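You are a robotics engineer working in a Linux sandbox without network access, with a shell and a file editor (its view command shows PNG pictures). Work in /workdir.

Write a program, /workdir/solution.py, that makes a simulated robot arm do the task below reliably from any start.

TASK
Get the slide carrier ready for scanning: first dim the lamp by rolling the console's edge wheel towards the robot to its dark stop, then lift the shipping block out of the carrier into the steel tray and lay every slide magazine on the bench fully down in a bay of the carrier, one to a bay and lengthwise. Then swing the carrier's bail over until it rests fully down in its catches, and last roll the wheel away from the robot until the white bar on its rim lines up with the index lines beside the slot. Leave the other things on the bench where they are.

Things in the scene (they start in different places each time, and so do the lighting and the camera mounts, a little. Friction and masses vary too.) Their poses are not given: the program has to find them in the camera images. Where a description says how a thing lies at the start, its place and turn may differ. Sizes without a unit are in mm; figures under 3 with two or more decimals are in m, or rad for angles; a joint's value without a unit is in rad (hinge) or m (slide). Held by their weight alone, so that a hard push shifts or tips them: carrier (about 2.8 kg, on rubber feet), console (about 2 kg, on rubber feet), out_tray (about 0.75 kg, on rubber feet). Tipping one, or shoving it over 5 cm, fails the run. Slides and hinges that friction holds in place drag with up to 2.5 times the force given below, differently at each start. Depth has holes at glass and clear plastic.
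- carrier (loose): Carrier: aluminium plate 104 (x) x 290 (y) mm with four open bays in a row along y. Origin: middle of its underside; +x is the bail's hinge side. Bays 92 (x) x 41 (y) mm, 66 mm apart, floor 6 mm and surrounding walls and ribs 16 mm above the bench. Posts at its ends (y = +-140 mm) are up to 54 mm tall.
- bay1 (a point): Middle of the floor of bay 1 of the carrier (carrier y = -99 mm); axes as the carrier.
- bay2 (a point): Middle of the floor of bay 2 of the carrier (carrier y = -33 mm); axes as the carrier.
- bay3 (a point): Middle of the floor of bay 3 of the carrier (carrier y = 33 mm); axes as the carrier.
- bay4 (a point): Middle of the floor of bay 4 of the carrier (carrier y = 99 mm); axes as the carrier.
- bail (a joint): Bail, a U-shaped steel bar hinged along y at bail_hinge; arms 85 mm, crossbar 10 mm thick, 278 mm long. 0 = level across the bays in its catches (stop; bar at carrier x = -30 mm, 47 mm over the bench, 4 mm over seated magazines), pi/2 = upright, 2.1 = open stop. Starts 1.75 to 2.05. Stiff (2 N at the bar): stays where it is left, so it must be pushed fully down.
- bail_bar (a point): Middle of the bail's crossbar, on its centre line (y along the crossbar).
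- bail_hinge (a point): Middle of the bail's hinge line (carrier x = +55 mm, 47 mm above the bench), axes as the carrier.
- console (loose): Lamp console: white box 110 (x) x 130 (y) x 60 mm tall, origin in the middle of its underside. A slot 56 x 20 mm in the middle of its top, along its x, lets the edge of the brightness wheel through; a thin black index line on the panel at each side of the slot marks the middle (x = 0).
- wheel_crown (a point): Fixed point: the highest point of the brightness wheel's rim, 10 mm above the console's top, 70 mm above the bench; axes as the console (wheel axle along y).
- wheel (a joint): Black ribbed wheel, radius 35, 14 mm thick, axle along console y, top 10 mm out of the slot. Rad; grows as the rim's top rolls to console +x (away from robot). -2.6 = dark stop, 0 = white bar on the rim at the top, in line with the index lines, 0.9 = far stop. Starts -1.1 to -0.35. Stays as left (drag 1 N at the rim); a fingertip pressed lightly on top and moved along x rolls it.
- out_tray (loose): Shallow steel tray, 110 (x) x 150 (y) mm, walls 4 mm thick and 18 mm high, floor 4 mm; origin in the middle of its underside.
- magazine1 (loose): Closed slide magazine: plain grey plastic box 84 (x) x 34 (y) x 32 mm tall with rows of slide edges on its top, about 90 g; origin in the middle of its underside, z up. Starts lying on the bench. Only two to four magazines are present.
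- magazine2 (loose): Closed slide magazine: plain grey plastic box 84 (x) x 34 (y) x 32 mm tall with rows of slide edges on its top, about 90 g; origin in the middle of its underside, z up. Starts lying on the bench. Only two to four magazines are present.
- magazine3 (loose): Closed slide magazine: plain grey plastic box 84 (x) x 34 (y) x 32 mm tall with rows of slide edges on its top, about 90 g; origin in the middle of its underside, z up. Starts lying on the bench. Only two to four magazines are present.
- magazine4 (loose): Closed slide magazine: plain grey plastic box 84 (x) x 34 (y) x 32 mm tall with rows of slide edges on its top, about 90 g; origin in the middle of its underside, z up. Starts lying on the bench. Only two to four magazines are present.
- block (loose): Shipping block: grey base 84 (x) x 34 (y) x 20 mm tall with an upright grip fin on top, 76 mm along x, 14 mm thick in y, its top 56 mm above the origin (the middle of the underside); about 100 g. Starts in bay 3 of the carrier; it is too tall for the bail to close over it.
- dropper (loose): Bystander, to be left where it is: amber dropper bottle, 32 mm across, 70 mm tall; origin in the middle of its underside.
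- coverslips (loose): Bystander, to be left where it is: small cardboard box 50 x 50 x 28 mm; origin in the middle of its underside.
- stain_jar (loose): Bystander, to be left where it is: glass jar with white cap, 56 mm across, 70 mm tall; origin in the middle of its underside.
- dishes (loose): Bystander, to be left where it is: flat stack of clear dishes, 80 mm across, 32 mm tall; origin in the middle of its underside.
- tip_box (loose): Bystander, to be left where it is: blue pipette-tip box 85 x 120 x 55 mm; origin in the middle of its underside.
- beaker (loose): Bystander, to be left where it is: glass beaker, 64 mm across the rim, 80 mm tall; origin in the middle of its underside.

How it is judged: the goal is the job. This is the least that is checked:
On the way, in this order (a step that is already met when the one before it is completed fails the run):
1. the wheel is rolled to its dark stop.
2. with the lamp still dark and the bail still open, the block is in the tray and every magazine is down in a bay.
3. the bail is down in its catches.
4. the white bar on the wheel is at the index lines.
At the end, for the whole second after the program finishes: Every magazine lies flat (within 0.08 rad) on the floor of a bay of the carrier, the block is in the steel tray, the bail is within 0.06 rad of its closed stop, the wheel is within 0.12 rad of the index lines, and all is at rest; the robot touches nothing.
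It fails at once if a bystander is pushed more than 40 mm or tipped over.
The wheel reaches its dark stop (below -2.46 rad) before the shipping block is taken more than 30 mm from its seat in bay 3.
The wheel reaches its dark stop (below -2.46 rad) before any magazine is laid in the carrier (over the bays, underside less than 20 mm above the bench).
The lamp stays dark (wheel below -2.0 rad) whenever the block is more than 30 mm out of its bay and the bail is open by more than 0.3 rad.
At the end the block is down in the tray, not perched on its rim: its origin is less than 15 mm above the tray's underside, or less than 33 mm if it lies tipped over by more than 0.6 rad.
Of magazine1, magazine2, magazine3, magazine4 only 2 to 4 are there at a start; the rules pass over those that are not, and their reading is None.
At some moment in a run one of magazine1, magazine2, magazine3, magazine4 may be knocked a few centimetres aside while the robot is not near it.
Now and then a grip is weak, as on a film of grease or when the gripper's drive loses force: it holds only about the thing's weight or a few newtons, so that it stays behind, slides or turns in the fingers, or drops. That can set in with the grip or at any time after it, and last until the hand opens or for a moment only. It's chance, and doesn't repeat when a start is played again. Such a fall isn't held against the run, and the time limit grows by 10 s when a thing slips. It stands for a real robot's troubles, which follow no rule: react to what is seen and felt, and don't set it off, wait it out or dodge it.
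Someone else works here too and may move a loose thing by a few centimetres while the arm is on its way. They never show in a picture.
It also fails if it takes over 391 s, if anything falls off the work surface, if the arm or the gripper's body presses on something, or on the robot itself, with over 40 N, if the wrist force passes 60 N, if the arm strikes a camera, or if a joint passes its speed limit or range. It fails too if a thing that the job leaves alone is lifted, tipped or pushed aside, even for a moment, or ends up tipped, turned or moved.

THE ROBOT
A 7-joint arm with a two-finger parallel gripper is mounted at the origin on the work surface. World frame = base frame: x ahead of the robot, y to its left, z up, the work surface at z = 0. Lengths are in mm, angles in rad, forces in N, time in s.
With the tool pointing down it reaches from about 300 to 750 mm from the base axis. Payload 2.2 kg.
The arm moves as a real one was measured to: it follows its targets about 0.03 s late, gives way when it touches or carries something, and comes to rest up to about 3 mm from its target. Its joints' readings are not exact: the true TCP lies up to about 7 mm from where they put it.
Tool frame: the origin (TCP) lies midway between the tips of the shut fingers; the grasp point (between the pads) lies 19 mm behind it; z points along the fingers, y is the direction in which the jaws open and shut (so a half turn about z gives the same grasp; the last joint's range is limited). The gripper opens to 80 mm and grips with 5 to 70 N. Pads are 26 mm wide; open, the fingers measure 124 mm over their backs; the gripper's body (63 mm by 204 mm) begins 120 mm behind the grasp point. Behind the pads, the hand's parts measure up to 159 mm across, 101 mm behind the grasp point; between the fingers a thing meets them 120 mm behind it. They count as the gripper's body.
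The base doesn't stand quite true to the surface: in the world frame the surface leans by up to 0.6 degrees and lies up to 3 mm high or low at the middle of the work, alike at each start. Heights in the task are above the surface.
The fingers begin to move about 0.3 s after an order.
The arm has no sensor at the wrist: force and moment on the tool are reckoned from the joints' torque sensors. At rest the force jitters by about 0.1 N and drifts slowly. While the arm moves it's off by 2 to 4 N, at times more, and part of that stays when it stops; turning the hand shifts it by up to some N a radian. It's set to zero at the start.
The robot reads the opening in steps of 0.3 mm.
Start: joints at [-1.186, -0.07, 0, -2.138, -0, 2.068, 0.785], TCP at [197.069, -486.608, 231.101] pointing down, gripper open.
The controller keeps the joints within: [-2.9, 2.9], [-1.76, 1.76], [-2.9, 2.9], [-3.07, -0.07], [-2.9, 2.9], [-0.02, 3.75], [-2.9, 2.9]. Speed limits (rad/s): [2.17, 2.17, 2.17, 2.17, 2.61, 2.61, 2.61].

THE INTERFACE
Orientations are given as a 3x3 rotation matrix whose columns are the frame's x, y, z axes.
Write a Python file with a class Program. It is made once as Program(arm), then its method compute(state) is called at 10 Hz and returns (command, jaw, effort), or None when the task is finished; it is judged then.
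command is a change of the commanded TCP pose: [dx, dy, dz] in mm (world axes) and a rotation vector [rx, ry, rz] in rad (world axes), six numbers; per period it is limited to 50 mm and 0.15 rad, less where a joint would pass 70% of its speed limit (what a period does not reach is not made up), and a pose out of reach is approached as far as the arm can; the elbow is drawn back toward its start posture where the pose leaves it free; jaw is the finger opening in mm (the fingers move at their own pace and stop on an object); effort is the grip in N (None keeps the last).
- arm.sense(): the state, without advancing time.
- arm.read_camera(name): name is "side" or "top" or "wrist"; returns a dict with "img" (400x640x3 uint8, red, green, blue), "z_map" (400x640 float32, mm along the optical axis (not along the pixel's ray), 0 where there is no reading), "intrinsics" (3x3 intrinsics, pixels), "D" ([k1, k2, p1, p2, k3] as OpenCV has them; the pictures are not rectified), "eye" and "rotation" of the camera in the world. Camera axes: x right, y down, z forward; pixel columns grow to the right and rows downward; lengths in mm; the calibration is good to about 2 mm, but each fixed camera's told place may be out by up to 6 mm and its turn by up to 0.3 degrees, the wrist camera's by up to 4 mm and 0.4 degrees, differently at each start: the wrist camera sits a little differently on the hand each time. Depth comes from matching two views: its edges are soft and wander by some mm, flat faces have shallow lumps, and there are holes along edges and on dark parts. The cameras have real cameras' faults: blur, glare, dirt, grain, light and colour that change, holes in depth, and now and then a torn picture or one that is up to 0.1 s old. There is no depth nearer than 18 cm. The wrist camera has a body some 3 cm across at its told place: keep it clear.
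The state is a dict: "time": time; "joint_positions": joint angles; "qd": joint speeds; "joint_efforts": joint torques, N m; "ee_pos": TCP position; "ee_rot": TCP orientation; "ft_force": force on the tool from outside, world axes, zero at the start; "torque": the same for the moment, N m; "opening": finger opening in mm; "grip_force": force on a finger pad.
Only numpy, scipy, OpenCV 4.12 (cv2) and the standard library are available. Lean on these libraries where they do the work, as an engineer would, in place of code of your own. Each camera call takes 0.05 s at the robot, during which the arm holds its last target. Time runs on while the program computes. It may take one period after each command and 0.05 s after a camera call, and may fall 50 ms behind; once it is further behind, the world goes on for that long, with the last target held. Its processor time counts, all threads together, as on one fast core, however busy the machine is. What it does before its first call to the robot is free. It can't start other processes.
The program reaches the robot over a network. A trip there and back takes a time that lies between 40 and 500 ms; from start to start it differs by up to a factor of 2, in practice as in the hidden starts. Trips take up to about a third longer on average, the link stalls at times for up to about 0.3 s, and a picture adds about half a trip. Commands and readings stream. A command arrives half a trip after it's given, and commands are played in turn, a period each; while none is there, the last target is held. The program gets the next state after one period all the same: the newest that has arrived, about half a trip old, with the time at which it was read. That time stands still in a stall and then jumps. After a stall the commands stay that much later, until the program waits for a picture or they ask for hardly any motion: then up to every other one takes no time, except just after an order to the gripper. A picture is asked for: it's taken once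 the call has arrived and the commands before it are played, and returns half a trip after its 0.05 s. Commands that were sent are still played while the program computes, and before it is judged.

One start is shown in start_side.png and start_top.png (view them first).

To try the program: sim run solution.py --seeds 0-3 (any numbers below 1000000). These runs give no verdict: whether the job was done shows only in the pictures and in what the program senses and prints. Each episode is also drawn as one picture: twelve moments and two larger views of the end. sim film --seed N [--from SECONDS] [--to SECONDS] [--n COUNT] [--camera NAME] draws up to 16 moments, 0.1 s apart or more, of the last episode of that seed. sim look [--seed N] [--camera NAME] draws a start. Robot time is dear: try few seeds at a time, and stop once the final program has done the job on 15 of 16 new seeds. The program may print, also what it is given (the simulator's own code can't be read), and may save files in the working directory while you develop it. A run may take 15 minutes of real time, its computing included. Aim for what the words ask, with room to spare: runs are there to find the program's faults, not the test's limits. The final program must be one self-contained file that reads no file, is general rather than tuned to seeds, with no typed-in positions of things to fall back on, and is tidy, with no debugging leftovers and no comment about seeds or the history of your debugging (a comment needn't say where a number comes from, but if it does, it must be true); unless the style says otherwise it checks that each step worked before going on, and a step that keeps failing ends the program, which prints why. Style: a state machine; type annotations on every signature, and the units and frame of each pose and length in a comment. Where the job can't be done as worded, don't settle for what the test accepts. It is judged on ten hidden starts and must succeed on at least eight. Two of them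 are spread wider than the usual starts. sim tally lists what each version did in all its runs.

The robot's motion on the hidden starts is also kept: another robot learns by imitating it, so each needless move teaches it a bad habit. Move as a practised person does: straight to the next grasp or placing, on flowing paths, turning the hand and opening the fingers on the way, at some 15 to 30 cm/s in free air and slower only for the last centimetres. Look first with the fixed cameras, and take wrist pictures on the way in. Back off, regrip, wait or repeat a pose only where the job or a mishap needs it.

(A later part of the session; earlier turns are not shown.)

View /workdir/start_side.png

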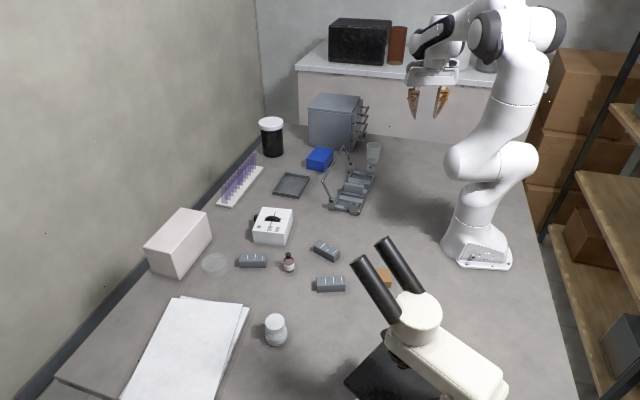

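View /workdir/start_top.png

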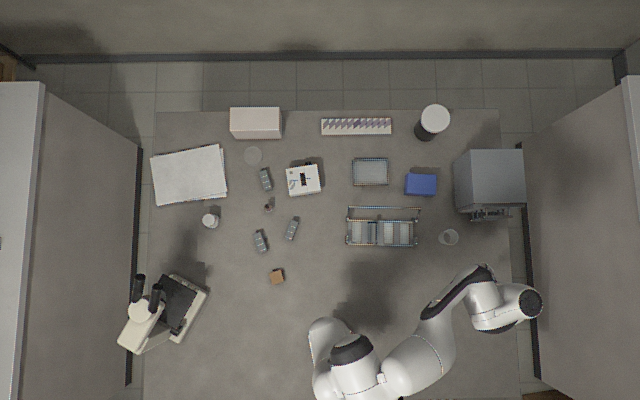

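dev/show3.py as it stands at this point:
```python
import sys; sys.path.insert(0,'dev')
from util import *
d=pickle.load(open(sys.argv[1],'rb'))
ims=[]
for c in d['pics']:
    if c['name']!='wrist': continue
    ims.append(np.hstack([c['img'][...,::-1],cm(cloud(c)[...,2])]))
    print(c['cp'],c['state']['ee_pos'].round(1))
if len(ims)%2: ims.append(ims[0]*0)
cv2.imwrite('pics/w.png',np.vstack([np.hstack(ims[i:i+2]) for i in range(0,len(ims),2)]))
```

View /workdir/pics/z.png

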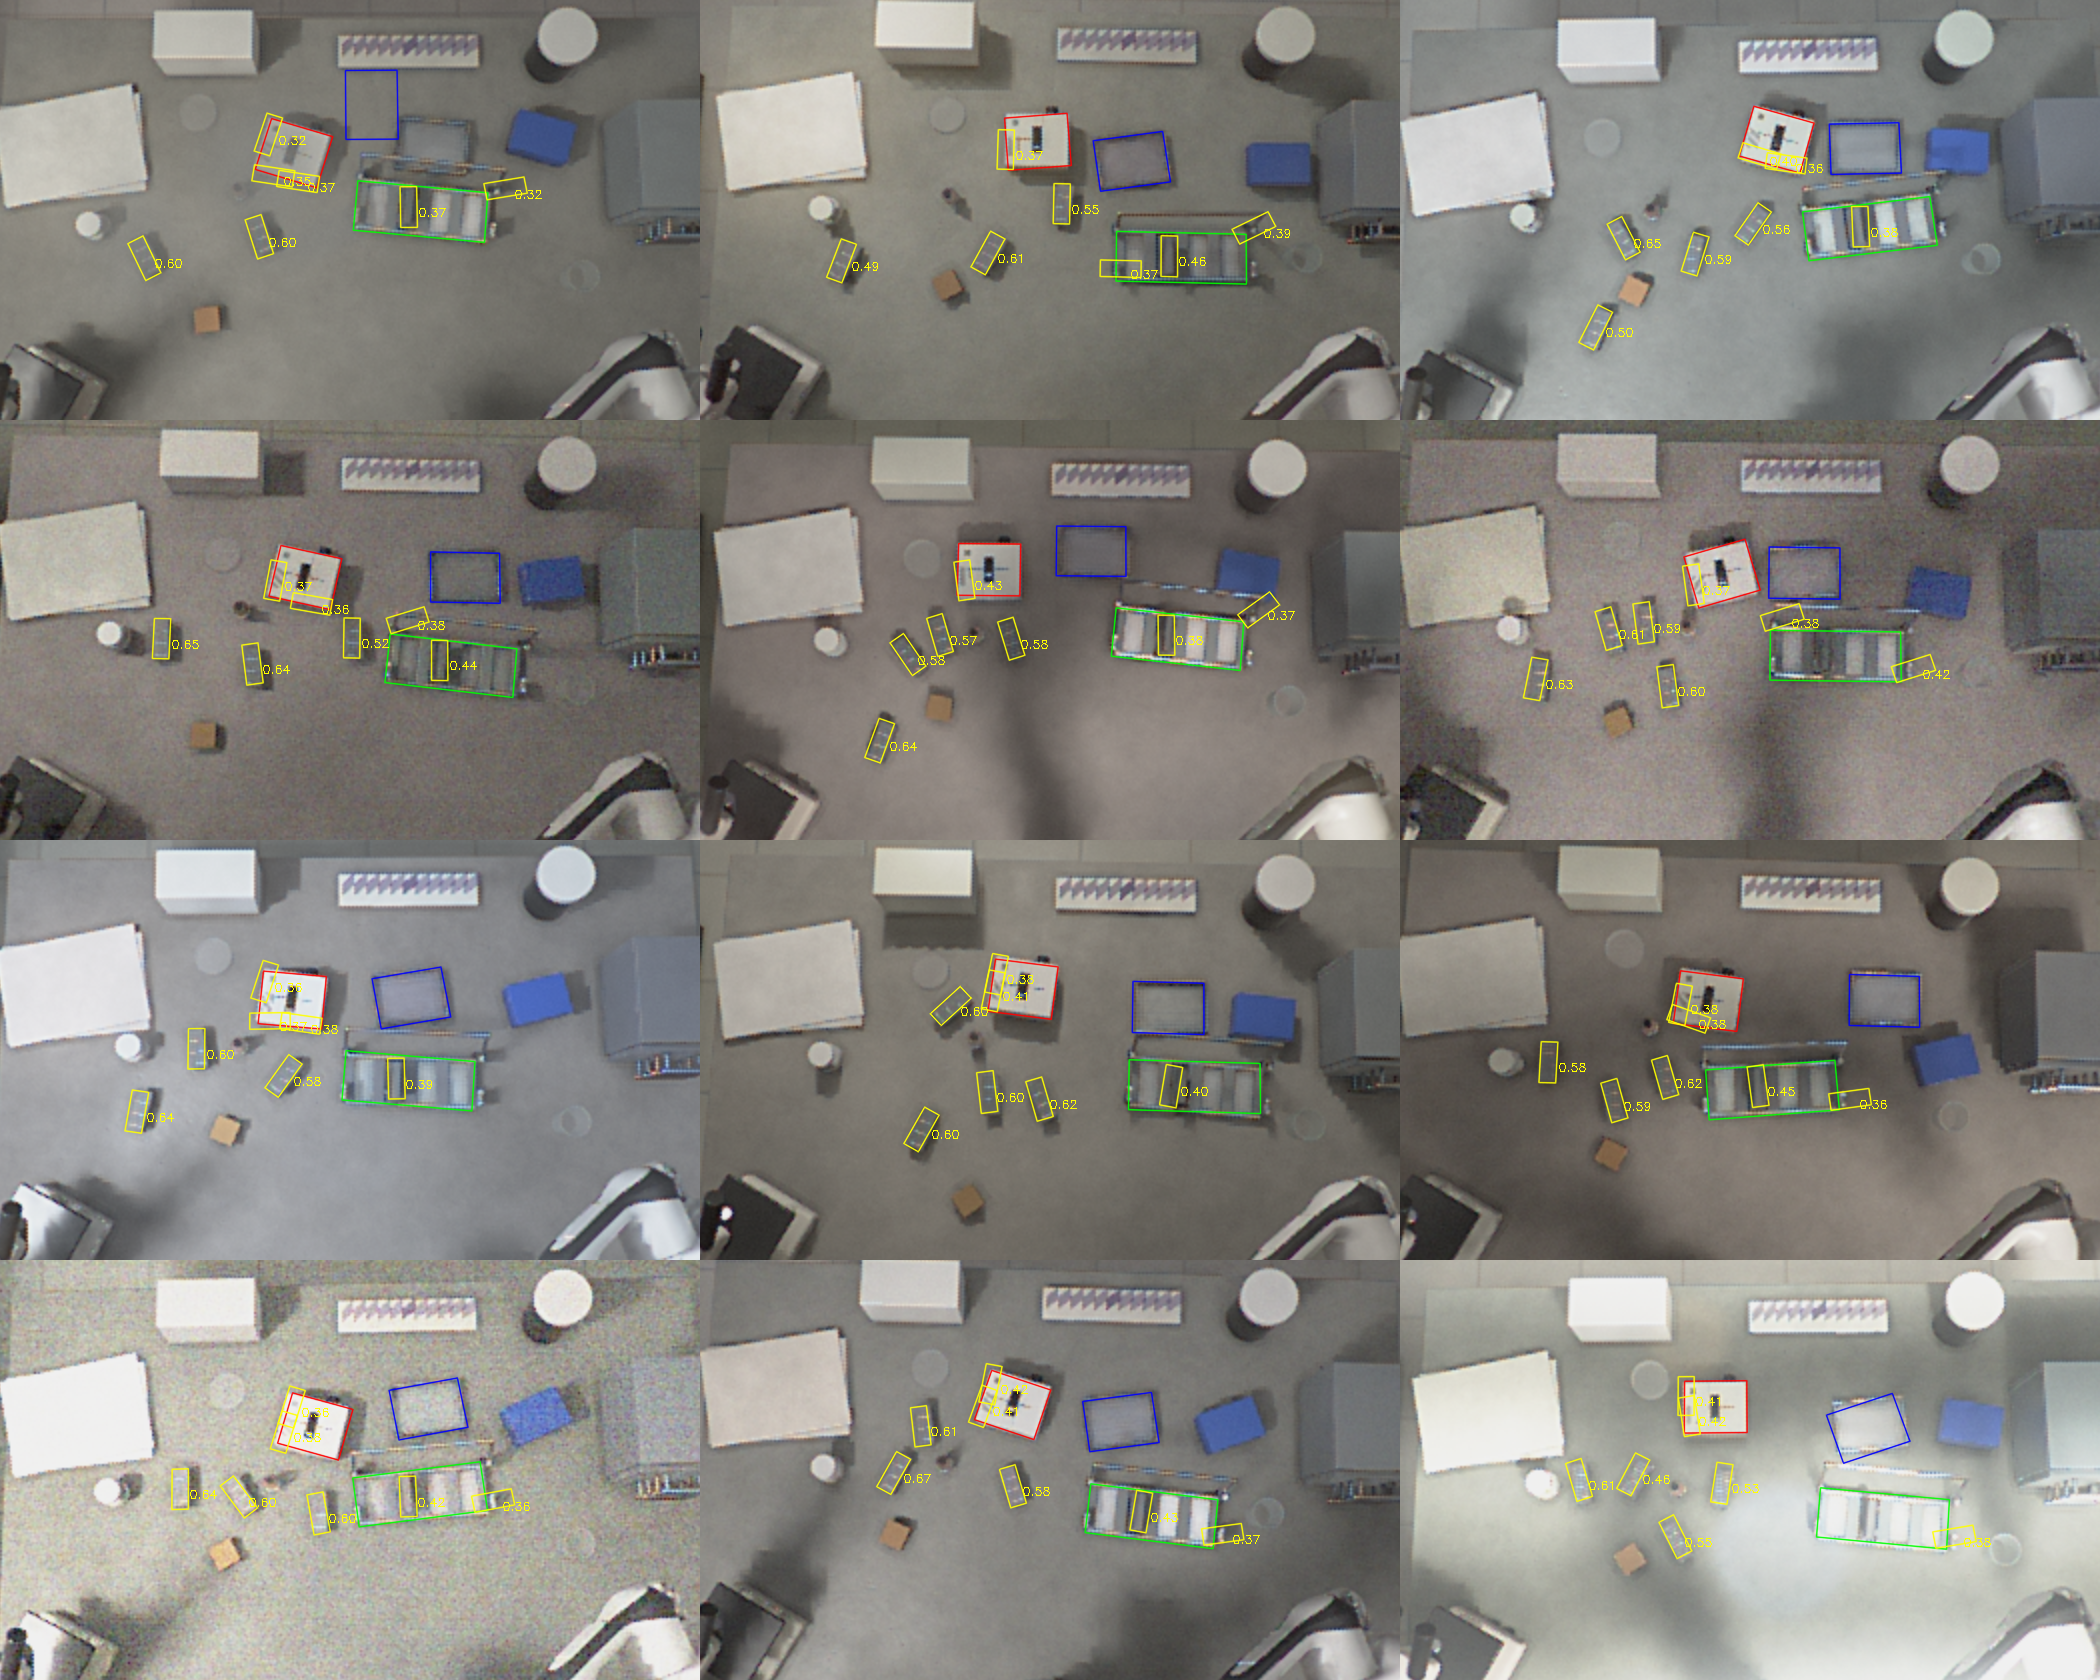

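```bash
cd /workdir; cat dev/p1_head.py dev/p2_vision.py dev/base.py > dev/exp1.py; cat >> dev/exp1.py <<'EOF'
class Program(Base):
    tag='wheel'
    def line(self,p,v):
        p=np.array(p,float); p0=self.p.copy(); n=max(1,int(np.linalg.norm(p-p0)/v*10+.5))
        for i in range(1,n+1): yield self.step(p0+(p-p0)*i/n)
    def run(self):
        T=View(self.pic('top'),np.zeros(3),6); w=self.pic(); s=self.s
        me=mount_error(View(w,np.zeros(3),2),s['ee_pos'],s['ee_rot'],80)
        con=spot_console(T); self.jaw=0
        yield from self.move((450,-100,230),down(con.yaw),300)
        yield from self.move((*con.at(-35,0),125),down(con.yaw))
        yield from self.wait(1)
        V=View(self.pic(),self.R@me,2)
        con=find_box(V,[CONSOLE],con.xy,80,con.yaw+np.arange(-.3,.31,.06))[0]; z=V.bench_z(con.xy)+70
        print(me,con,z); self.pics[-1]['con']=np.array(con)
        yield from self.move((*con.at(0,0),z+6),down(con.yaw))
        yield from self.wait(4)
        f0=self.s['ft_force'][2]; zc=None
        while self.p[2]>z-12:
            yield self.step(self.p-[0,0,.5])
            if self.s['ft_force'][2]-f0>3: zc=self.s['ee_pos'][2]; break
        yield from self.wait(6)
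        print('contact',zc,z)
        for k,press in enumerate((2,2,3,3,3)):
            sg=1 if k<1 else -1
            a=12 if k<2 else 20
            yield from self.move((*con.at(-a*sg,0),zc+8),v=80)
            yield from self.move((*con.at(-a*sg,0),zc-press),v=30)
            yield from self.wait(3)
            yield from self.line((*con.at(a*sg,0),zc-press),30)
            yield from self.wait(3)
            yield from self.move((*con.at(a*sg,0),zc+8),v=60)
            if k in(0,1,4):
                yield from self.move((*con.at(-45,0),zc+35),v=150); self.pic()
EOF
sim run dev/exp1.py --seeds 4-4; python3 dev/show3.py data/wheel0.pkl; cat > dev/s8.py <<'EOF'
import pickle,sys,numpy as np
np.set_printoptions(precision=1,suppress=True,linewidth=200)
d=pickle.load(open(sys.argv[1],'rb'))
for l in d['log']:
    if l['cp'][2]<85: print(f"{l['time']:.2f}",l['cp'],l['ee_pos'],l['ft_force'],(l['torque']*10))
EOF
python3 dev/s8.py data/wheel0.pkl
```

View /workdir/pics/w.png

```text
seed 4: ran (32.08 s, 0.08 s of it while the program computed)
  peaks (forces smoothed over 0.04 s; joint_speed as a share of its limit): {'wrist_N': 7.26, 'joint_speed': 0.32}
  printed:
    [-0.5 -0.5  0. ] Pose(x=np.float64(651.9048005839646), y=np.float64(163.59750489384567), yaw=np.float64(0.024473172445376962)) 69.56782255441284
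    contact 70.08706959995479 69.56782255441284
    saved 0
seed 4 drawn, picture: /workdir/pics/film_14_4.png
1 run
[ 196.79613561 -485.91166644  230.5862662 ] [ 196.8 -485.9  230.6]
[615. 155. 125.] [615.7 154.1 124.3]
[606.91827598 162.49632206 105.0870696 ] [606.5 161.3 105.9]
[606.91827598 162.49632206 105.0870696 ] [606.1 161.1 105.6]
[606.91827598 162.49632206 105.0870696 ] [606.4 161.2 105.4]
6.04 [648.1 162.7  80.7] [616.4 153.8 122.9] [ 6.3  0.8 -0.5] [ 1.2 -9.5  1.7]
6.14 [651.9 163.6  75.6] [621.6 155.8 115.1] [ 6.4 -1.9  2. ] [-3.7 -9.1  3.3]
6.22 [651.9 163.6  75.6] [630.6 159.  101.7] [ 5.6 -0.6  1.5] [-2.  -7.5  2.4]
6.34 [651.9 163.6  75.6] [644.  161.6  80.9] [ 6.8 -1.4 -1.6] [-2.6 -9.6  2.8]
6.42 [651.9 163.6  75.6] [650.3 162.8  72.8] [ 6.3 -0.5 -0.9] [-1.7 -8.2  2.2]
6.53 [651.9 163.6  75.6] [653.4 163.   73.1] [6.1 0.1 0.2] [-0.5 -8.4  2. ]
6.64 [651.9 163.6  75.1] [653.3 163.2  76.4] [ 6.3 -2.8  0.7] [-4.9 -8.7  3.5]
6.74 [651.9 163.6  74.6] [652.7 162.9  76.1] [ 7.8 -1.9  0.6] [ -3.7 -11.    3.6]
6.84 [651.9 163.6  74.1] [652.2 162.4  75.4] [ 8.3 -0.8  1. ] [ -2.1 -11.5   3.1]
6.94 [651.9 163.6  73.6] [652.  162.6  75. ] [ 8.1 -1.5  0.7] [ -3.  -11.4   3.5]
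7.03 [651.9 163.6  73.1] [651.9 162.6  74.7] [ 7.5 -1.7  0.3] [ -3.3 -10.5   3.4]
7.14 [651.9 163.6  72.6] [652.  162.5  74.4] [ 8.1 -1.7  0.7] [ -3.5 -11.3   3.6]
7.23 [651.9 163.6  72.1] [652.  162.5  74.1] [ 8.4 -1.3  0.7] [ -2.9 -11.8   3.6]
7.34 [651.9 163.6  71.6] [652.  162.5  73.7] [ 8.7 -0.6  0.6] [ -1.6 -12.3   3.3]
7.43 [651.9 163.6  71.1] [651.9 162.5  73.3] [ 8.1 -0.6  0.2] [ -1.6 -11.5   3.1]
7.54 [651.9 163.6  70.6] [651.8 162.5  72.8] [ 7.5 -0.7 -0.7] [ -1.3 -10.9   2.9]
7.64 [651.9 163.6  70.1] [651.7 162.4  72.5] [ 6.8 -0.5 -1. ] [ -1.2 -10.1   2.7]
7.73 [651.9 163.6  69.6] [651.7 162.4  72.1] [ 7.3 -0.6 -1.4] [ -0.9 -11.    2.7]
7.84 [651.9 163.6  69.1] [651.7 162.4  71.5] [ 8.5 -0.1 -1.7] [ -0.2 -13.    3. ]
7.93 [651.9 163.6  68.6] [651.8 162.5  71.1] [ 8.1  0.7 -0.2] [  0.8 -11.9   2.5]
8.04 [651.9 163.6  68.1] [651.8 162.4  71. ] [ 8.2  1.  -0.2] [  1.4 -12.1   2.4]
8.14 [651.9 163.6  67.6] [651.8 162.5  70.8] [8.1 0.7 0.3] [  1.  -11.6   2.5]
8.23 [651.9 163.6  67.1] [651.8 162.4  70.7] [8.4 1.4 0.9] [  1.9 -11.9   2.4]
8.34 [651.9 163.6  66.6] [651.8 162.5  70.5] [7.6 1.4 2. ] [  1.8 -10.4   2.1]
8.44 [651.9 163.6  66.1] [651.8 162.5  70.4] [7.6 1.7 2.5] [  2.1 -10.2   2.1]
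8.54 [651.9 163.6  65.6] [651.8 162.5  70.2] [7.8 1.4 3. ] [  1.7 -10.4   2.2]
8.64 [651.9 163.6  65.6] [651.8 162.5  70.1] [7.6 0.2 3.8] [-0.1 -9.8  2.7]
8.74 [651.9 163.6  65.6] [651.9 162.5  70. ] [ 7.1 -0.   3.9] [-0.4 -9.3  2.6]
8.83 [651.9 163.6  65.6] [652.  162.5  69.8] [ 6.8 -1.3  5. ] [-2.6 -8.6  3.2]
8.94 [651.9 163.6  65.6] [652.1 162.5  69.8] [ 6.7 -1.3  5.7] [-3.  -8.2  3.1]
9.03 [651.9 163.6  65.6] [652.1 162.5  69.7] [ 6.8 -1.3  6. ] [-2.9 -8.3  3.1]
9.14 [651.9 163.6  65.6] [652.2 162.5  69.7] [ 6.9 -1.3  6.6] [-3.  -8.1  3.2]
9.23 [650.7 163.6  66.9] [652.2 162.5  69.6] [ 6.8 -1.   7.2] [-2.8 -8.   3. ]
9.33 [647.7 163.5  70. ] [652.2 162.5  69.6] [ 6.5 -1.3  7.1] [-3.1 -7.5  2.9]
9.43 [644.1 163.4  73.7] [652.3 162.5  69.6] [ 6.2 -1.2  7.4] [-3.2 -7.1  2.9]
9.53 [641.2 163.3  76.8] [652.3 162.5  69.8] [ 6.5 -1.4  6.8] [-3.7 -7.3  2.9]
9.64 [639.9 163.3  78.1] [651.3 162.5  70.7] [11.2 -1.7  2.3] [ -3.6 -17.8   4.1]
9.74 [639.9 163.3  77.3] [646.6 162.6  71.9] [ 7.1 -2.6 -1.4] [ -4.  -10.4   3.6]
9.84 [639.9 163.3  75.5] [642.5 162.8  75.5] [7.2 0.  0.2] [ -0.5 -10.3   2.6]
9.94 [639.9 163.3  73.1] [640.9 162.7  79.2] [6.7 0.1 0.9] [-0.5 -9.7  2.3]
10.04 [639.9 163.3  70.7] [639.9 162.3  78.8] [ 5.9  0.4 -1. ] [ 0.6 -9.   1.9]
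10.14 [639.9 163.3  68.8] [639.4 162.   76.9] [ 6.  -0.5  1.3] [-1.8 -7.5  2.3]
10.23 [639.9 163.3  68.1] [639.7 162.1  74.8] [6.2 0.1 0.6] [-0.6 -8.5  2.2]
10.33 [639.9 163.3  68.1] [639.6 162.2  72.2] [ 5.  -0.8  1.2] [-2.  -6.6  2.1]
10.44 [639.9 163.3  68.1] [639.8 162.2  70. ] [ 4.1 -1.8  3.5] [-3.8 -4.1  2.4]
10.53 [639.9 163.3  68.1] [639.8 162.3  69.9] [ 4.2 -1.2  4.7] [-3.4 -3.6  2.2]
10.64 [642.9 163.4  68.1] [639.8 162.2  69.9] [ 4.4 -0.9  4.5] [-2.8 -4.1  2.1]
10.74 [645.9 163.5  68.1] [639.8 162.2  69.9] [ 4.1 -0.7  4.4] [-2.4 -3.8  1.9]
10.83 [648.9 163.5  68.1] [639.8 162.2  69.8] [ 4.1 -0.9  4.4] [-2.8 -3.7  2. ]
10.94 [651.9 163.6  68.1] [640.4 162.2  70. ] [3.6 0.3 3.1] [-0.5 -2.8  1.7]
11.04 [654.9 163.7  68.1] [644.  162.3  70.1] [ 5.8 -0.6  4.2] [-2.1 -6.3  2.7]
11.14 [657.9 163.7  68.1] [647.8 162.4  70.2] [ 4.4 -1.   4.8] [-2.5 -3.9  2.2]
11.22 [660.9 163.8  68.1] [650.2 162.4  70.2] [ 3.8 -0.6  5.2] [-2.2 -2.9  1.9]
11.34 [663.9 163.9  68.1] [653.6 162.5  70.3] [ 4.7 -0.8  5.3] [-2.5 -4.2  2.3]
11.44 [663.9 163.9  68.1] [656.6 162.6  70.3] [4.5 0.2 4.3] [-0.7 -4.1  1.8]
11.54 [663.9 163.9  68.1] [659.6 162.7  70.3] [ 5.1 -0.2  3. ] [-0.9 -5.6  2.2]
11.64 [663.9 163.9  68.1] [662.6 162.7  70.2] [ 6.9 -0.1  2.1] [-0.5 -8.6  2.6]
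11.73 [663.9 163.9  69.1] [664.4 162.8  70. ] [ 7.7 -1.   3.6] [-2.3 -9.6  3.1]
11.83 [663.9 163.9  71.6] [664.5 162.9  69.9] [ 7.2 -1.1  3.8] [-2.6 -9.   3. ]
11.93 [663.9 163.9  74.6] [664.5 162.9  69.9] [ 7.4 -1.2  4. ] [-3.  -9.3  3.1]
12.04 [663.9 163.9  77. ] [664.6 162.9  70. ] [ 7.4 -1.1  3.4] [-2.7 -9.1  3.2]
12.14 [663.9 163.9  78.1] [664.5 162.9  70.9] [7.3 0.1 0.7] [-0.4 -9.7  2.5]
12.23 [660.7 163.8  79.6] [664.6 163.   72.4] [ 6.9  0.8 -1.2] [  0.9 -10.    2. ]
12.34 [652.6 163.6  83.4] [664.7 163.1  75.5] [6.6 0.1 1.8] [-1.  -8.3  2.2]
14.08 [655.  163.7  82.3] [632.  162.2  92.8] [ 6.2 -1.7  1.2] [-3.7 -8.   2.9]
14.19 [659.7 163.8  80.1] [639.8 162.4  89.2] [ 6.1  0.2 -0.3] [-0.1 -8.6  2. ]
14.29 [662.8 163.9  78.6] [646.8 162.5  85.6] [ 5.7 -2.  -0.6] [-3.2 -8.1  2.8]
14.39 [663.9 163.9  78.1] [653.  162.6  82.6] [ 5.7  0.2 -0.8] [-0.1 -8.1  1.9]
14.49 [663.9 163.9  77.3] [658.2 162.8  80.3] [5.9 0.8 0.5] [ 0.6 -8.1  1.7]
14.59 [663.9 163.9  75.5] [661.9 163.   78.6] [ 6.4 -1.9  1.3] [-3.8 -8.4  3. ]
14.69 [663.9 163.9  73.1] [663.8 163.1  77.7] [ 6.7 -0.4  0.4] [-1.4 -9.   2.4]
14.79 [663.9 163.9  70.7] [664.1 163.1  77.6] [ 6.4 -0.8  0.4] [-2.  -8.9  2.6]
14.88 [663.9 163.9  68.8] [663.9 163.1  77.1] [ 6.7 -0.4  0.3] [-1.2 -9.4  2.4]
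14.99 [663.9 163.9  68.1] [663.  162.9  74.5] [ 5.9 -0.8  0.5] [-2.  -7.9  2.4]
15.07 [663.9 163.9  68.1] [663.1 162.9  72.2] [ 6.4 -2.5  1. ] [-4.7 -8.5  3.4]
15.18 [663.9 163.9  68.1] [663.5 163.   70.2] [ 6.  -1.6  3.1] [-3.3 -7.1  3. ]
15.28 [663.9 163.9  68.1] [663.5 163.   70.2] [ 6.3 -1.4  2.6] [-2.7 -7.7  3. ]
15.39 [660.9 163.8  68.1] [663.5 163.   70.2] [ 6.1 -1.4  3.4] [-2.9 -6.9  2.9]
15.48 [657.9 163.7  68.1] [663.5 163.   70.2] [ 6.1 -1.3  3.3] [-2.8 -7.1  2.9]
15.59 [654.9 163.7  68.1] [663.5 163.   70.2] [ 6.2 -1.4  3.4] [-3.1 -7.1  2.9]
15.68 [651.9 163.6  68.1] [663.2 163.   70. ] [ 7.1 -1.7  4.6] [-3.5 -9.3  3. ]
15.78 [648.9 163.5  68.1] [662.1 162.8  70.1] [ 7.4 -1.4  5.4] [ -2.8 -11.4   2.7]
15.88 [645.9 163.5  68.1] [658.4 162.8  70.2] [ 8.6 -1.6  4.4] [ -2.8 -13.4   3.4]
15.98 [642.9 163.4  68.1] [655.1 162.7  70.3] [6.6 0.  1. ] [  0.5 -11.7   2.1]
16.08 [639.9 163.3  68.1] [652.4 162.7  70.2] [ 7.7 -0.9  3.2] [ -1.4 -12.9   2.8]
16.19 [639.9 163.3  68.1] [649.2 162.6  70.2] [ 5.9 -0.5  2.5] [ -0.6 -10.2   2. ]
16.28 [639.9 163.3  68.1] [646.4 162.5  70.2] [ 6.7 -2.1  2.2] [ -3.1 -11.6   3. ]
16.38 [639.9 163.3  68.1] [643.3 162.4  70.1] [ 7.3 -1.3  3.3] [ -2.2 -11.8   2.9]
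16.49 [639.9 163.3  69.1] [641.1 162.4  70. ] [ 7.7 -0.2  4.8] [ -1.2 -11.4   2.6]
16.59 [639.9 163.3  71.6] [641.1 162.4  70. ] [8.4 0.6 4.2] [  0.2 -12.7   2.5]
16.69 [639.9 163.3  74.6] [641.1 162.4  70. ] [8.2 0.4 4.3] [ -0.3 -12.5   2.5]
16.78 [639.9 163.3  77. ] [641.1 162.4  70. ] [ 8.2 -0.   3.9] [ -0.8 -12.3   2.6]
16.89 [639.9 163.3  78.1] [641.5 162.5  71. ] [ 5.7 -0.8  0.3] [-1.7 -8.2  2.3]
16.99 [636.5 163.2  80.9] [641.2 162.4  72.6] [ 5.1 -0.7 -0.4] [-1.6 -6.9  2.1]
18.74 [659.  163.8  83.4] [637.4 162.3  92.2] [ 5.5 -0.6  0.9] [-1.8 -7.   2.1]
18.84 [664.2 163.9  81.3] [644.4 162.4  89.1] [ 5.  -0.9  0.2] [-2.1 -6.6  2.2]
18.93 [668.3 164.   79.6] [650.6 162.6  86.4] [ 5.8 -0.3  1.1] [-1.2 -7.5  2.2]
19.03 [671.  164.1  78.5] [656.9 162.8  83.8] [ 5.6 -2.4  0.3] [-4.2 -7.6  3. ]
19.14 [671.9 164.1  78.1] [662.4 162.9  81.5] [ 6.2 -0.2  1.3] [-1.2 -7.9  2.2]
19.24 [671.9 164.1  77.3] [666.9 163.1  79.8] [5.4 0.1 0.1] [-0.5 -7.3  1.8]
19.34 [671.9 164.1  75.2] [670.2 163.2  78.4] [ 5.9 -0.6  0.6] [-1.6 -7.8  2.2]
19.44 [671.9 164.1  72.6] [671.8 163.3  77.7] [ 6.  -0.8  0.8] [-2.1 -7.9  2.4]
19.54 [671.9 164.1  69.9] [672.  163.3  77.6] [ 6.3 -0.2  1.5] [-1.3 -8.1  2.3]
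19.64 [671.9 164.1  67.9] [671.7 163.2  76.8] [6.3 0.6 1.1] [ 0.1 -8.4  1.8]
19.74 [671.9 164.1  67.1] [670.9 163.   74.1] [ 4.9 -0.8  0.3] [-1.9 -6.5  2.2]
19.84 [671.9 164.1  67.1] [671.2 163.1  71. ] [ 6.1 -1.1  1.2] [-2.5 -7.9  2.6]
19.94 [671.9 164.1  67.1] [671.5 163.2  69.1] [5.1 1.9 3.4] [ 1.8 -5.5  1. ]
20.03 [671.9 164.1  67.1] [671.7 163.2  69. ] [5.8 0.4 2.2] [-0.  -7.3  1.9]
20.14 [668.8 164.   67.1] [671.7 163.2  69. ] [5.8 0.6 2.2] [ 0.1 -7.2  1.8]
20.24 [665.7 163.9  67.1] [671.6 163.2  69. ] [5.7 0.4 2.3] [-0.1 -7.2  1.9]
20.34 [662.7 163.9  67.1] [671.7 163.2  69. ] [5.9 0.3 2.5] [-0.3 -7.3  2. ]
20.44 [659.6 163.8  67.1] [671.2 163.1  68.6] [8.7 1.8 3.3] [  2.  -12.7   2. ]
20.54 [656.5 163.7  67.1] [670.  162.9  68.9] [ 8.9 -0.4  3.8] [ -0.6 -15.1   2.7]
20.64 [653.4 163.6  67.1] [666.6 162.8  69.4] [ 7.8 -0.6  3.3] [ -0.6 -13.5   2.5]
20.74 [650.4 163.6  67.1] [663.1 162.8  69.8] [ 6.9 -1.   4.2] [ -1.7 -11.5   2.5]
20.84 [647.3 163.5  67.1] [660.1 162.7  69.9] [ 8.9 -0.6  6.1] [ -1.4 -13.7   3.1]
20.93 [644.2 163.4  67.1] [657.3 162.7  70. ] [7.1 0.  4.4] [  0.2 -11.8   2.2]
21.04 [641.1 163.3  67.1] [653.8 162.6  70. ] [ 5.8 -0.1  4.7] [-0.3 -9.7  1.8]
21.14 [638.1 163.3  67.1] [650.8 162.6  70. ] [5.7 0.  5. ] [-0.1 -9.4  1.7]
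21.24 [635.  163.2  67.1] [647.7 162.5  69.9] [ 8.  -1.9  5.5] [ -3.3 -12.9   3.4]
21.33 [631.9 163.1  67.1] [644.9 162.4  69.9] [ 7.1 -0.6  4.1] [ -1.  -12.1   2.6]
21.44 [631.9 163.1  67.1] [641.3 162.3  69.6] [7.9 0.4 4.8] [  0.4 -12.5   2.4]
21.54 [631.9 163.1  67.1] [637.9 162.2  69.3] [5.6 0.4 3.8] [ 0.4 -8.6  1.8]
21.64 [631.9 163.1  67.1] [634.6 162.1  68.7] [7.1 0.9 4.1] [  0.9 -10.3   2. ]
21.73 [631.9 163.1  68.2] [632.7 162.1  68.5] [ 7.7 -0.4  3.9] [ -1.5 -11.1   3. ]
21.84 [631.9 163.1  71. ] [632.7 162.1  68.4] [7.4 0.1 4.1] [ -0.8 -10.3   2.6]
21.94 [631.9 163.1  74.2] [632.7 162.1  68.4] [ 7.4 -0.5  4.1] [ -1.6 -10.1   2.7]
22.03 [631.9 163.1  76.9] [632.7 162.1  68.5] [8.2 0.3 3.9] [ -0.6 -11.2   2.7]
22.14 [631.9 163.1  78.1] [633.2 162.2  69.8] [ 6.  -1.5  1.2] [-3.1 -7.6  2.9]
22.23 [633.6 163.2  78.1] [633.1 162.2  71.7] [7.6 0.4 0.5] [ -0.4 -10.3   2.5]
22.33 [638.2 163.3  78.1] [632.8 162.1  75.4] [ 6.7  0.4 -0.7] [ 0.4 -9.7  2. ]
22.43 [644.6 163.4  78.1] [632.6 162.1  78. ] [ 6.5 -0.2  0. ] [-0.9 -9.1  2.3]
22.54 [651.9 163.6  78.1] [632.8 162.1  78.4] [ 5.8 -0.1 -0.9] [-0.5 -8.5  2.1]
22.64 [659.2 163.8  78.1] [635.5 162.6  78.6] [ 5.3  0.3 -1.3] [ 0.3 -8.   1.9]
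22.73 [665.7 163.9  78.1] [641.  162.8  78.5] [ 6.2 -0.6  0.3] [-1.5 -8.7  2.5]
22.84 [670.2 164.   78.1] [649.1 162.8  78.1] [ 5.8 -1.6 -1.7] [-2.5 -8.8  2.8]
22.94 [671.9 164.1  78.1] [656.7 162.9  77.9] [ 6.  -1.8 -0. ] [-3.1 -8.1  2.8]
23.04 [671.9 164.1  77.3] [663.5 163.1  78. ] [6.4 0.1 1.9] [-1.1 -8.   2.1]
23.14 [671.9 164.1  75.2] [668.9 163.2  78. ] [ 3.6 -1.   0.4] [-2.3 -4.3  1.7]
23.24 [671.9 164.1  72.6] [671.8 163.3  77.8] [ 5.6 -1.5  2.2] [-3.5 -6.6  2.4]
23.33 [671.9 164.1  69.9] [672.2 163.4  77.7] [ 4.5 -1.6  1.8] [-3.7 -4.9  2.3]
23.43 [671.9 164.1  67.9] [672.  163.3  77.1] [ 5.  -1.3  2.8] [-3.3 -5.8  2.4]
23.53 [671.9 164.1  67.1] [671.1 163.1  74.4] [ 6.6 -1.  -0.1] [-2.  -9.6  2.8]
23.64 [671.9 164.1  67.1] [671.4 163.2  71.1] [ 6.  -0.5 -0.6] [-1.  -8.7  2.3]
23.74 [671.9 164.1  67.1] [671.6 163.2  69. ] [ 4.6 -1.9  3. ] [-4.  -4.9  2.6]
23.84 [671.9 164.1  67.1] [671.8 163.3  69. ] [ 4.9 -1.9  3.3] [-4.  -5.3  2.6]
23.94 [668.8 164.   67.1] [671.8 163.3  69. ] [ 4.8 -1.6  3.5] [-3.6 -5.3  2.5]
24.03 [665.7 163.9  67.1] [671.8 163.3  69. ] [ 4.7 -1.7  3.5] [-3.7 -5.2  2.4]
24.14 [662.7 163.9  67.1] [671.8 163.3  69. ] [ 4.7 -1.8  3.5] [-4.  -5.1  2.4]
24.23 [659.6 163.8  67.1] [671.4 163.2  68.6] [ 5.9 -1.6  4.3] [-3.3 -7.9  2.5]
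24.34 [656.5 163.7  67.1] [670.  163.   68.9] [7.1 0.2 2.2] [  0.8 -13.    1.7]
24.44 [653.4 163.6  67.1] [666.5 162.9  69.4] [ 7.5 -0.7  3.5] [ -0.8 -13.    2.5]
24.54 [650.4 163.6  67.1] [663.  162.9  69.8] [ 8.8 -0.2  4.6] [ -0.7 -14.3   2.9]
24.64 [647.3 163.5  67.1] [660.1 162.8  69.9] [ 8.8 -0.4  5.6] [ -1.  -13.7   3. ]
24.73 [644.2 163.4  67.1] [657.3 162.7  70. ] [ 8.1 -0.2  4.8] [ -0.2 -12.9   2.7]
24.83 [641.1 163.3  67.1] [654.1 162.7  70. ] [ 7.7 -1.   3.9] [ -1.3 -12.9   3. ]
24.93 [638.1 163.3  67.1] [651.1 162.6  70. ] [ 6.8 -0.5  4.6] [ -0.7 -11.2   2.4]
25.03 [635.  163.2  67.1] [648.  162.6  69.9] [ 7.5 -0.1  5.1] [ -0.4 -12.2   2.5]
25.13 [631.9 163.1  67.1] [644.9 162.5  69.8] [9.6 1.2 3.4] [  2.  -16.    2.6]
25.24 [631.9 163.1  67.1] [641.3 162.4  69.6] [ 6.6 -0.8  4.3] [ -1.5 -10.7   2.6]
25.33 [631.9 163.1  67.1] [638.2 162.3  69.3] [ 7.1 -2.6  2.6] [ -3.8 -11.6   3.6]
25.44 [631.9 163.1  67.1] [634.6 162.2  68.7] [ 7.9 -0.7  2.3] [ -0.9 -12.4   3. ]
25.53 [631.9 163.1  68.2] [632.7 162.1  68.5] [ 7.4 -1.3  1.1] [ -1.8 -11.9   3.3]
25.64 [631.9 163.1  71. ] [632.7 162.1  68.4] [ 8.1 -0.2  1.4] [ -0.4 -12.3   3. ]
25.73 [631.9 163.1  74.2] [632.7 162.1  68.4] [ 8.3 -0.3  1.6] [ -0.5 -12.8   3.1]
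25.84 [631.9 163.1  76.9] [632.7 162.1  68.6] [ 8.5 -0.4  2.1] [ -0.9 -12.5   3.1]
25.94 [631.9 163.1  78.1] [633.2 162.3  69.8] [7.1 1.6 0.2] [ 2.  -9.7  1.8]
26.04 [633.6 163.2  78.1] [633.1 162.2  72.2] [ 6.9  0.1 -1. ] [-0.1 -9.9  2.3]
26.14 [638.2 163.3  78.1] [632.8 162.2  75.7] [ 8.2 -0.3  0. ] [ -1.2 -11.6   3. ]
26.24 [644.6 163.4  78.1] [632.5 162.1  78.1] [ 7.3 -1.3 -0.8] [ -2.1 -10.8   3. ]
26.34 [651.9 163.6  78.1] [632.8 162.2  78.4] [ 6.1 -0.7 -2.2] [-1.1 -9.4  2.6]
26.44 [659.2 163.8  78.1] [635.5 162.6  78.6] [ 5.  -0.2  0.1] [-0.7 -6.9  2. ]
26.54 [665.7 163.9  78.1] [641.6 162.8  78.5] [ 5.7 -1.4  0.7] [-2.9 -7.8  2.8]
26.64 [670.2 164.   78.1] [649.1 162.9  78.1] [ 5.5 -0.4 -0.9] [-0.7 -8.   2. ]
26.74 [671.9 164.1  78.1] [656.7 162.9  77.9] [5.1 0.6 0.5] [ 0.3 -6.6  1.4]
26.82 [671.9 164.1  77.3] [662.5 163.1  78. ] [ 5.6  0.7 -1.3] [ 1.1 -8.2  1.6]
26.94 [671.9 164.1  75.2] [668.9 163.3  78. ] [ 4.6 -0.5 -0.5] [-1.2 -6.3  1.7]
27.04 [671.9 164.1  72.6] [671.8 163.3  77.8] [ 5.5 -0.1  0.9] [-0.9 -7.1  1.9]
27.13 [671.9 164.1  69.9] [672.2 163.4  77.7] [5.9 0.4 1.4] [-0.5 -7.4  2. ]
27.23 [671.9 164.1  67.9] [671.9 163.3  76.9] [6.  0.3 3. ] [-1.1 -7.2  2. ]
27.34 [671.9 164.1  67.1] [671.1 163.1  74.2] [6.9 0.3 3.2] [-1.1 -8.2  2.2]
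27.44 [671.9 164.1  67.1] [671.4 163.2  71.1] [ 5.8 -0.8  1.1] [-2.1 -7.7  2.4]
27.53 [671.9 164.1  67.1] [671.6 163.2  69.1] [ 6.4 -1.1  2.7] [-2.7 -7.7  3. ]
27.64 [671.9 164.1  67.1] [671.8 163.3  69. ] [ 5.9 -1.   3. ] [-2.5 -7.   2.5]
27.74 [668.8 164.   67.1] [671.8 163.3  69. ] [ 6.1 -1.3  3. ] [-3.2 -7.3  2.8]
27.82 [665.7 163.9  67.1] [671.8 163.3  69. ] [ 6.  -1.4  3.2] [-3.1 -7.3  2.8]
27.93 [662.7 163.9  67.1] [671.8 163.3  69. ] [ 5.8 -1.4  3.5] [-3.3 -6.8  2.7]
28.02 [659.6 163.8  67.1] [671.5 163.2  68.7] [ 7.  -1.6  3.4] [-3.3 -9.7  3.1]
28.14 [656.5 163.7  67.1] [670.  163.   68.9] [ 7.7 -0.7  1.6] [ -0.5 -14.2   2.4]
28.23 [653.4 163.6  67.1] [667.  162.9  69.4] [10.5 -1.9  2.4] [ -2.8 -19.6   3.6]
28.34 [650.4 163.6  67.1] [664.1 162.8  69.7] [10.1 -1.5  5.1] [ -3.  -18.3   3.3]
28.44 [647.3 163.5  67.1] [661.7 162.7  69.9] [10.6 -2.2  5. ] [ -4.2 -19.2   3.5]
28.54 [644.2 163.4  67.1] [658.5 162.5  70. ] [10.  -1.4  5. ] [ -2.8 -18.4   3.1]
28.64 [641.1 163.3  67.1] [655.2 162.5  70.1] [8.5 0.5 4.7] [  0.2 -16.3   1.8]
28.73 [638.1 163.3  67.1] [652.5 162.4  70. ] [ 9.9 -0.4  3.6] [ -0.8 -19.1   2.7]
28.83 [635.  163.2  67.1] [649.5 162.3  70. ] [ 8.9 -2.3  4.3] [ -4.  -17.3   3.1]
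28.94 [631.9 163.1  67.1] [646.1 162.3  70. ] [ 8.3 -0.4  5.7] [ -1.5 -15.7   2.1]
29.04 [631.9 163.1  67.1] [642.8 162.2  69.8] [10.2  1.5  3.8] [  1.9 -19.    2. ]
29.14 [631.9 163.1  67.1] [639.3 162.1  69.5] [ 9.4 -0.1  3.3] [ -0.7 -16.6   2.6]
29.24 [631.9 163.1  67.1] [635.3 162.   68.9] [ 9.  -0.8 -0.1] [ -0.6 -16.3   3. ]
29.34 [631.9 163.1  68.2] [633.  161.9  68.6] [ 6.9 -1.3  1.3] [ -2.2 -11.6   2.9]
29.44 [631.9 163.1  71. ] [633.  162.   68.5] [ 7.2 -0.6  1.3] [ -1.3 -11.7   2.5]
29.54 [631.9 163.1  74.2] [633.  161.9  68.5] [ 6.7 -1.2  0.9] [ -2.1 -11.    2.6]
29.64 [631.9 163.1  76.9] [633.  162.   68.7] [ 6.4 -1.6  0.6] [ -2.4 -10.6   2.6]
29.74 [631.9 163.1  78.1] [633.5 162.1  69.9] [ 5.  -1.5 -1.9] [-2.1 -8.1  2.3]
29.83 [629.3 163.   80.9] [633.2 162.   71.9] [ 7.3 -0.3 -1.3] [ -0.7 -10.5   2.6]
```

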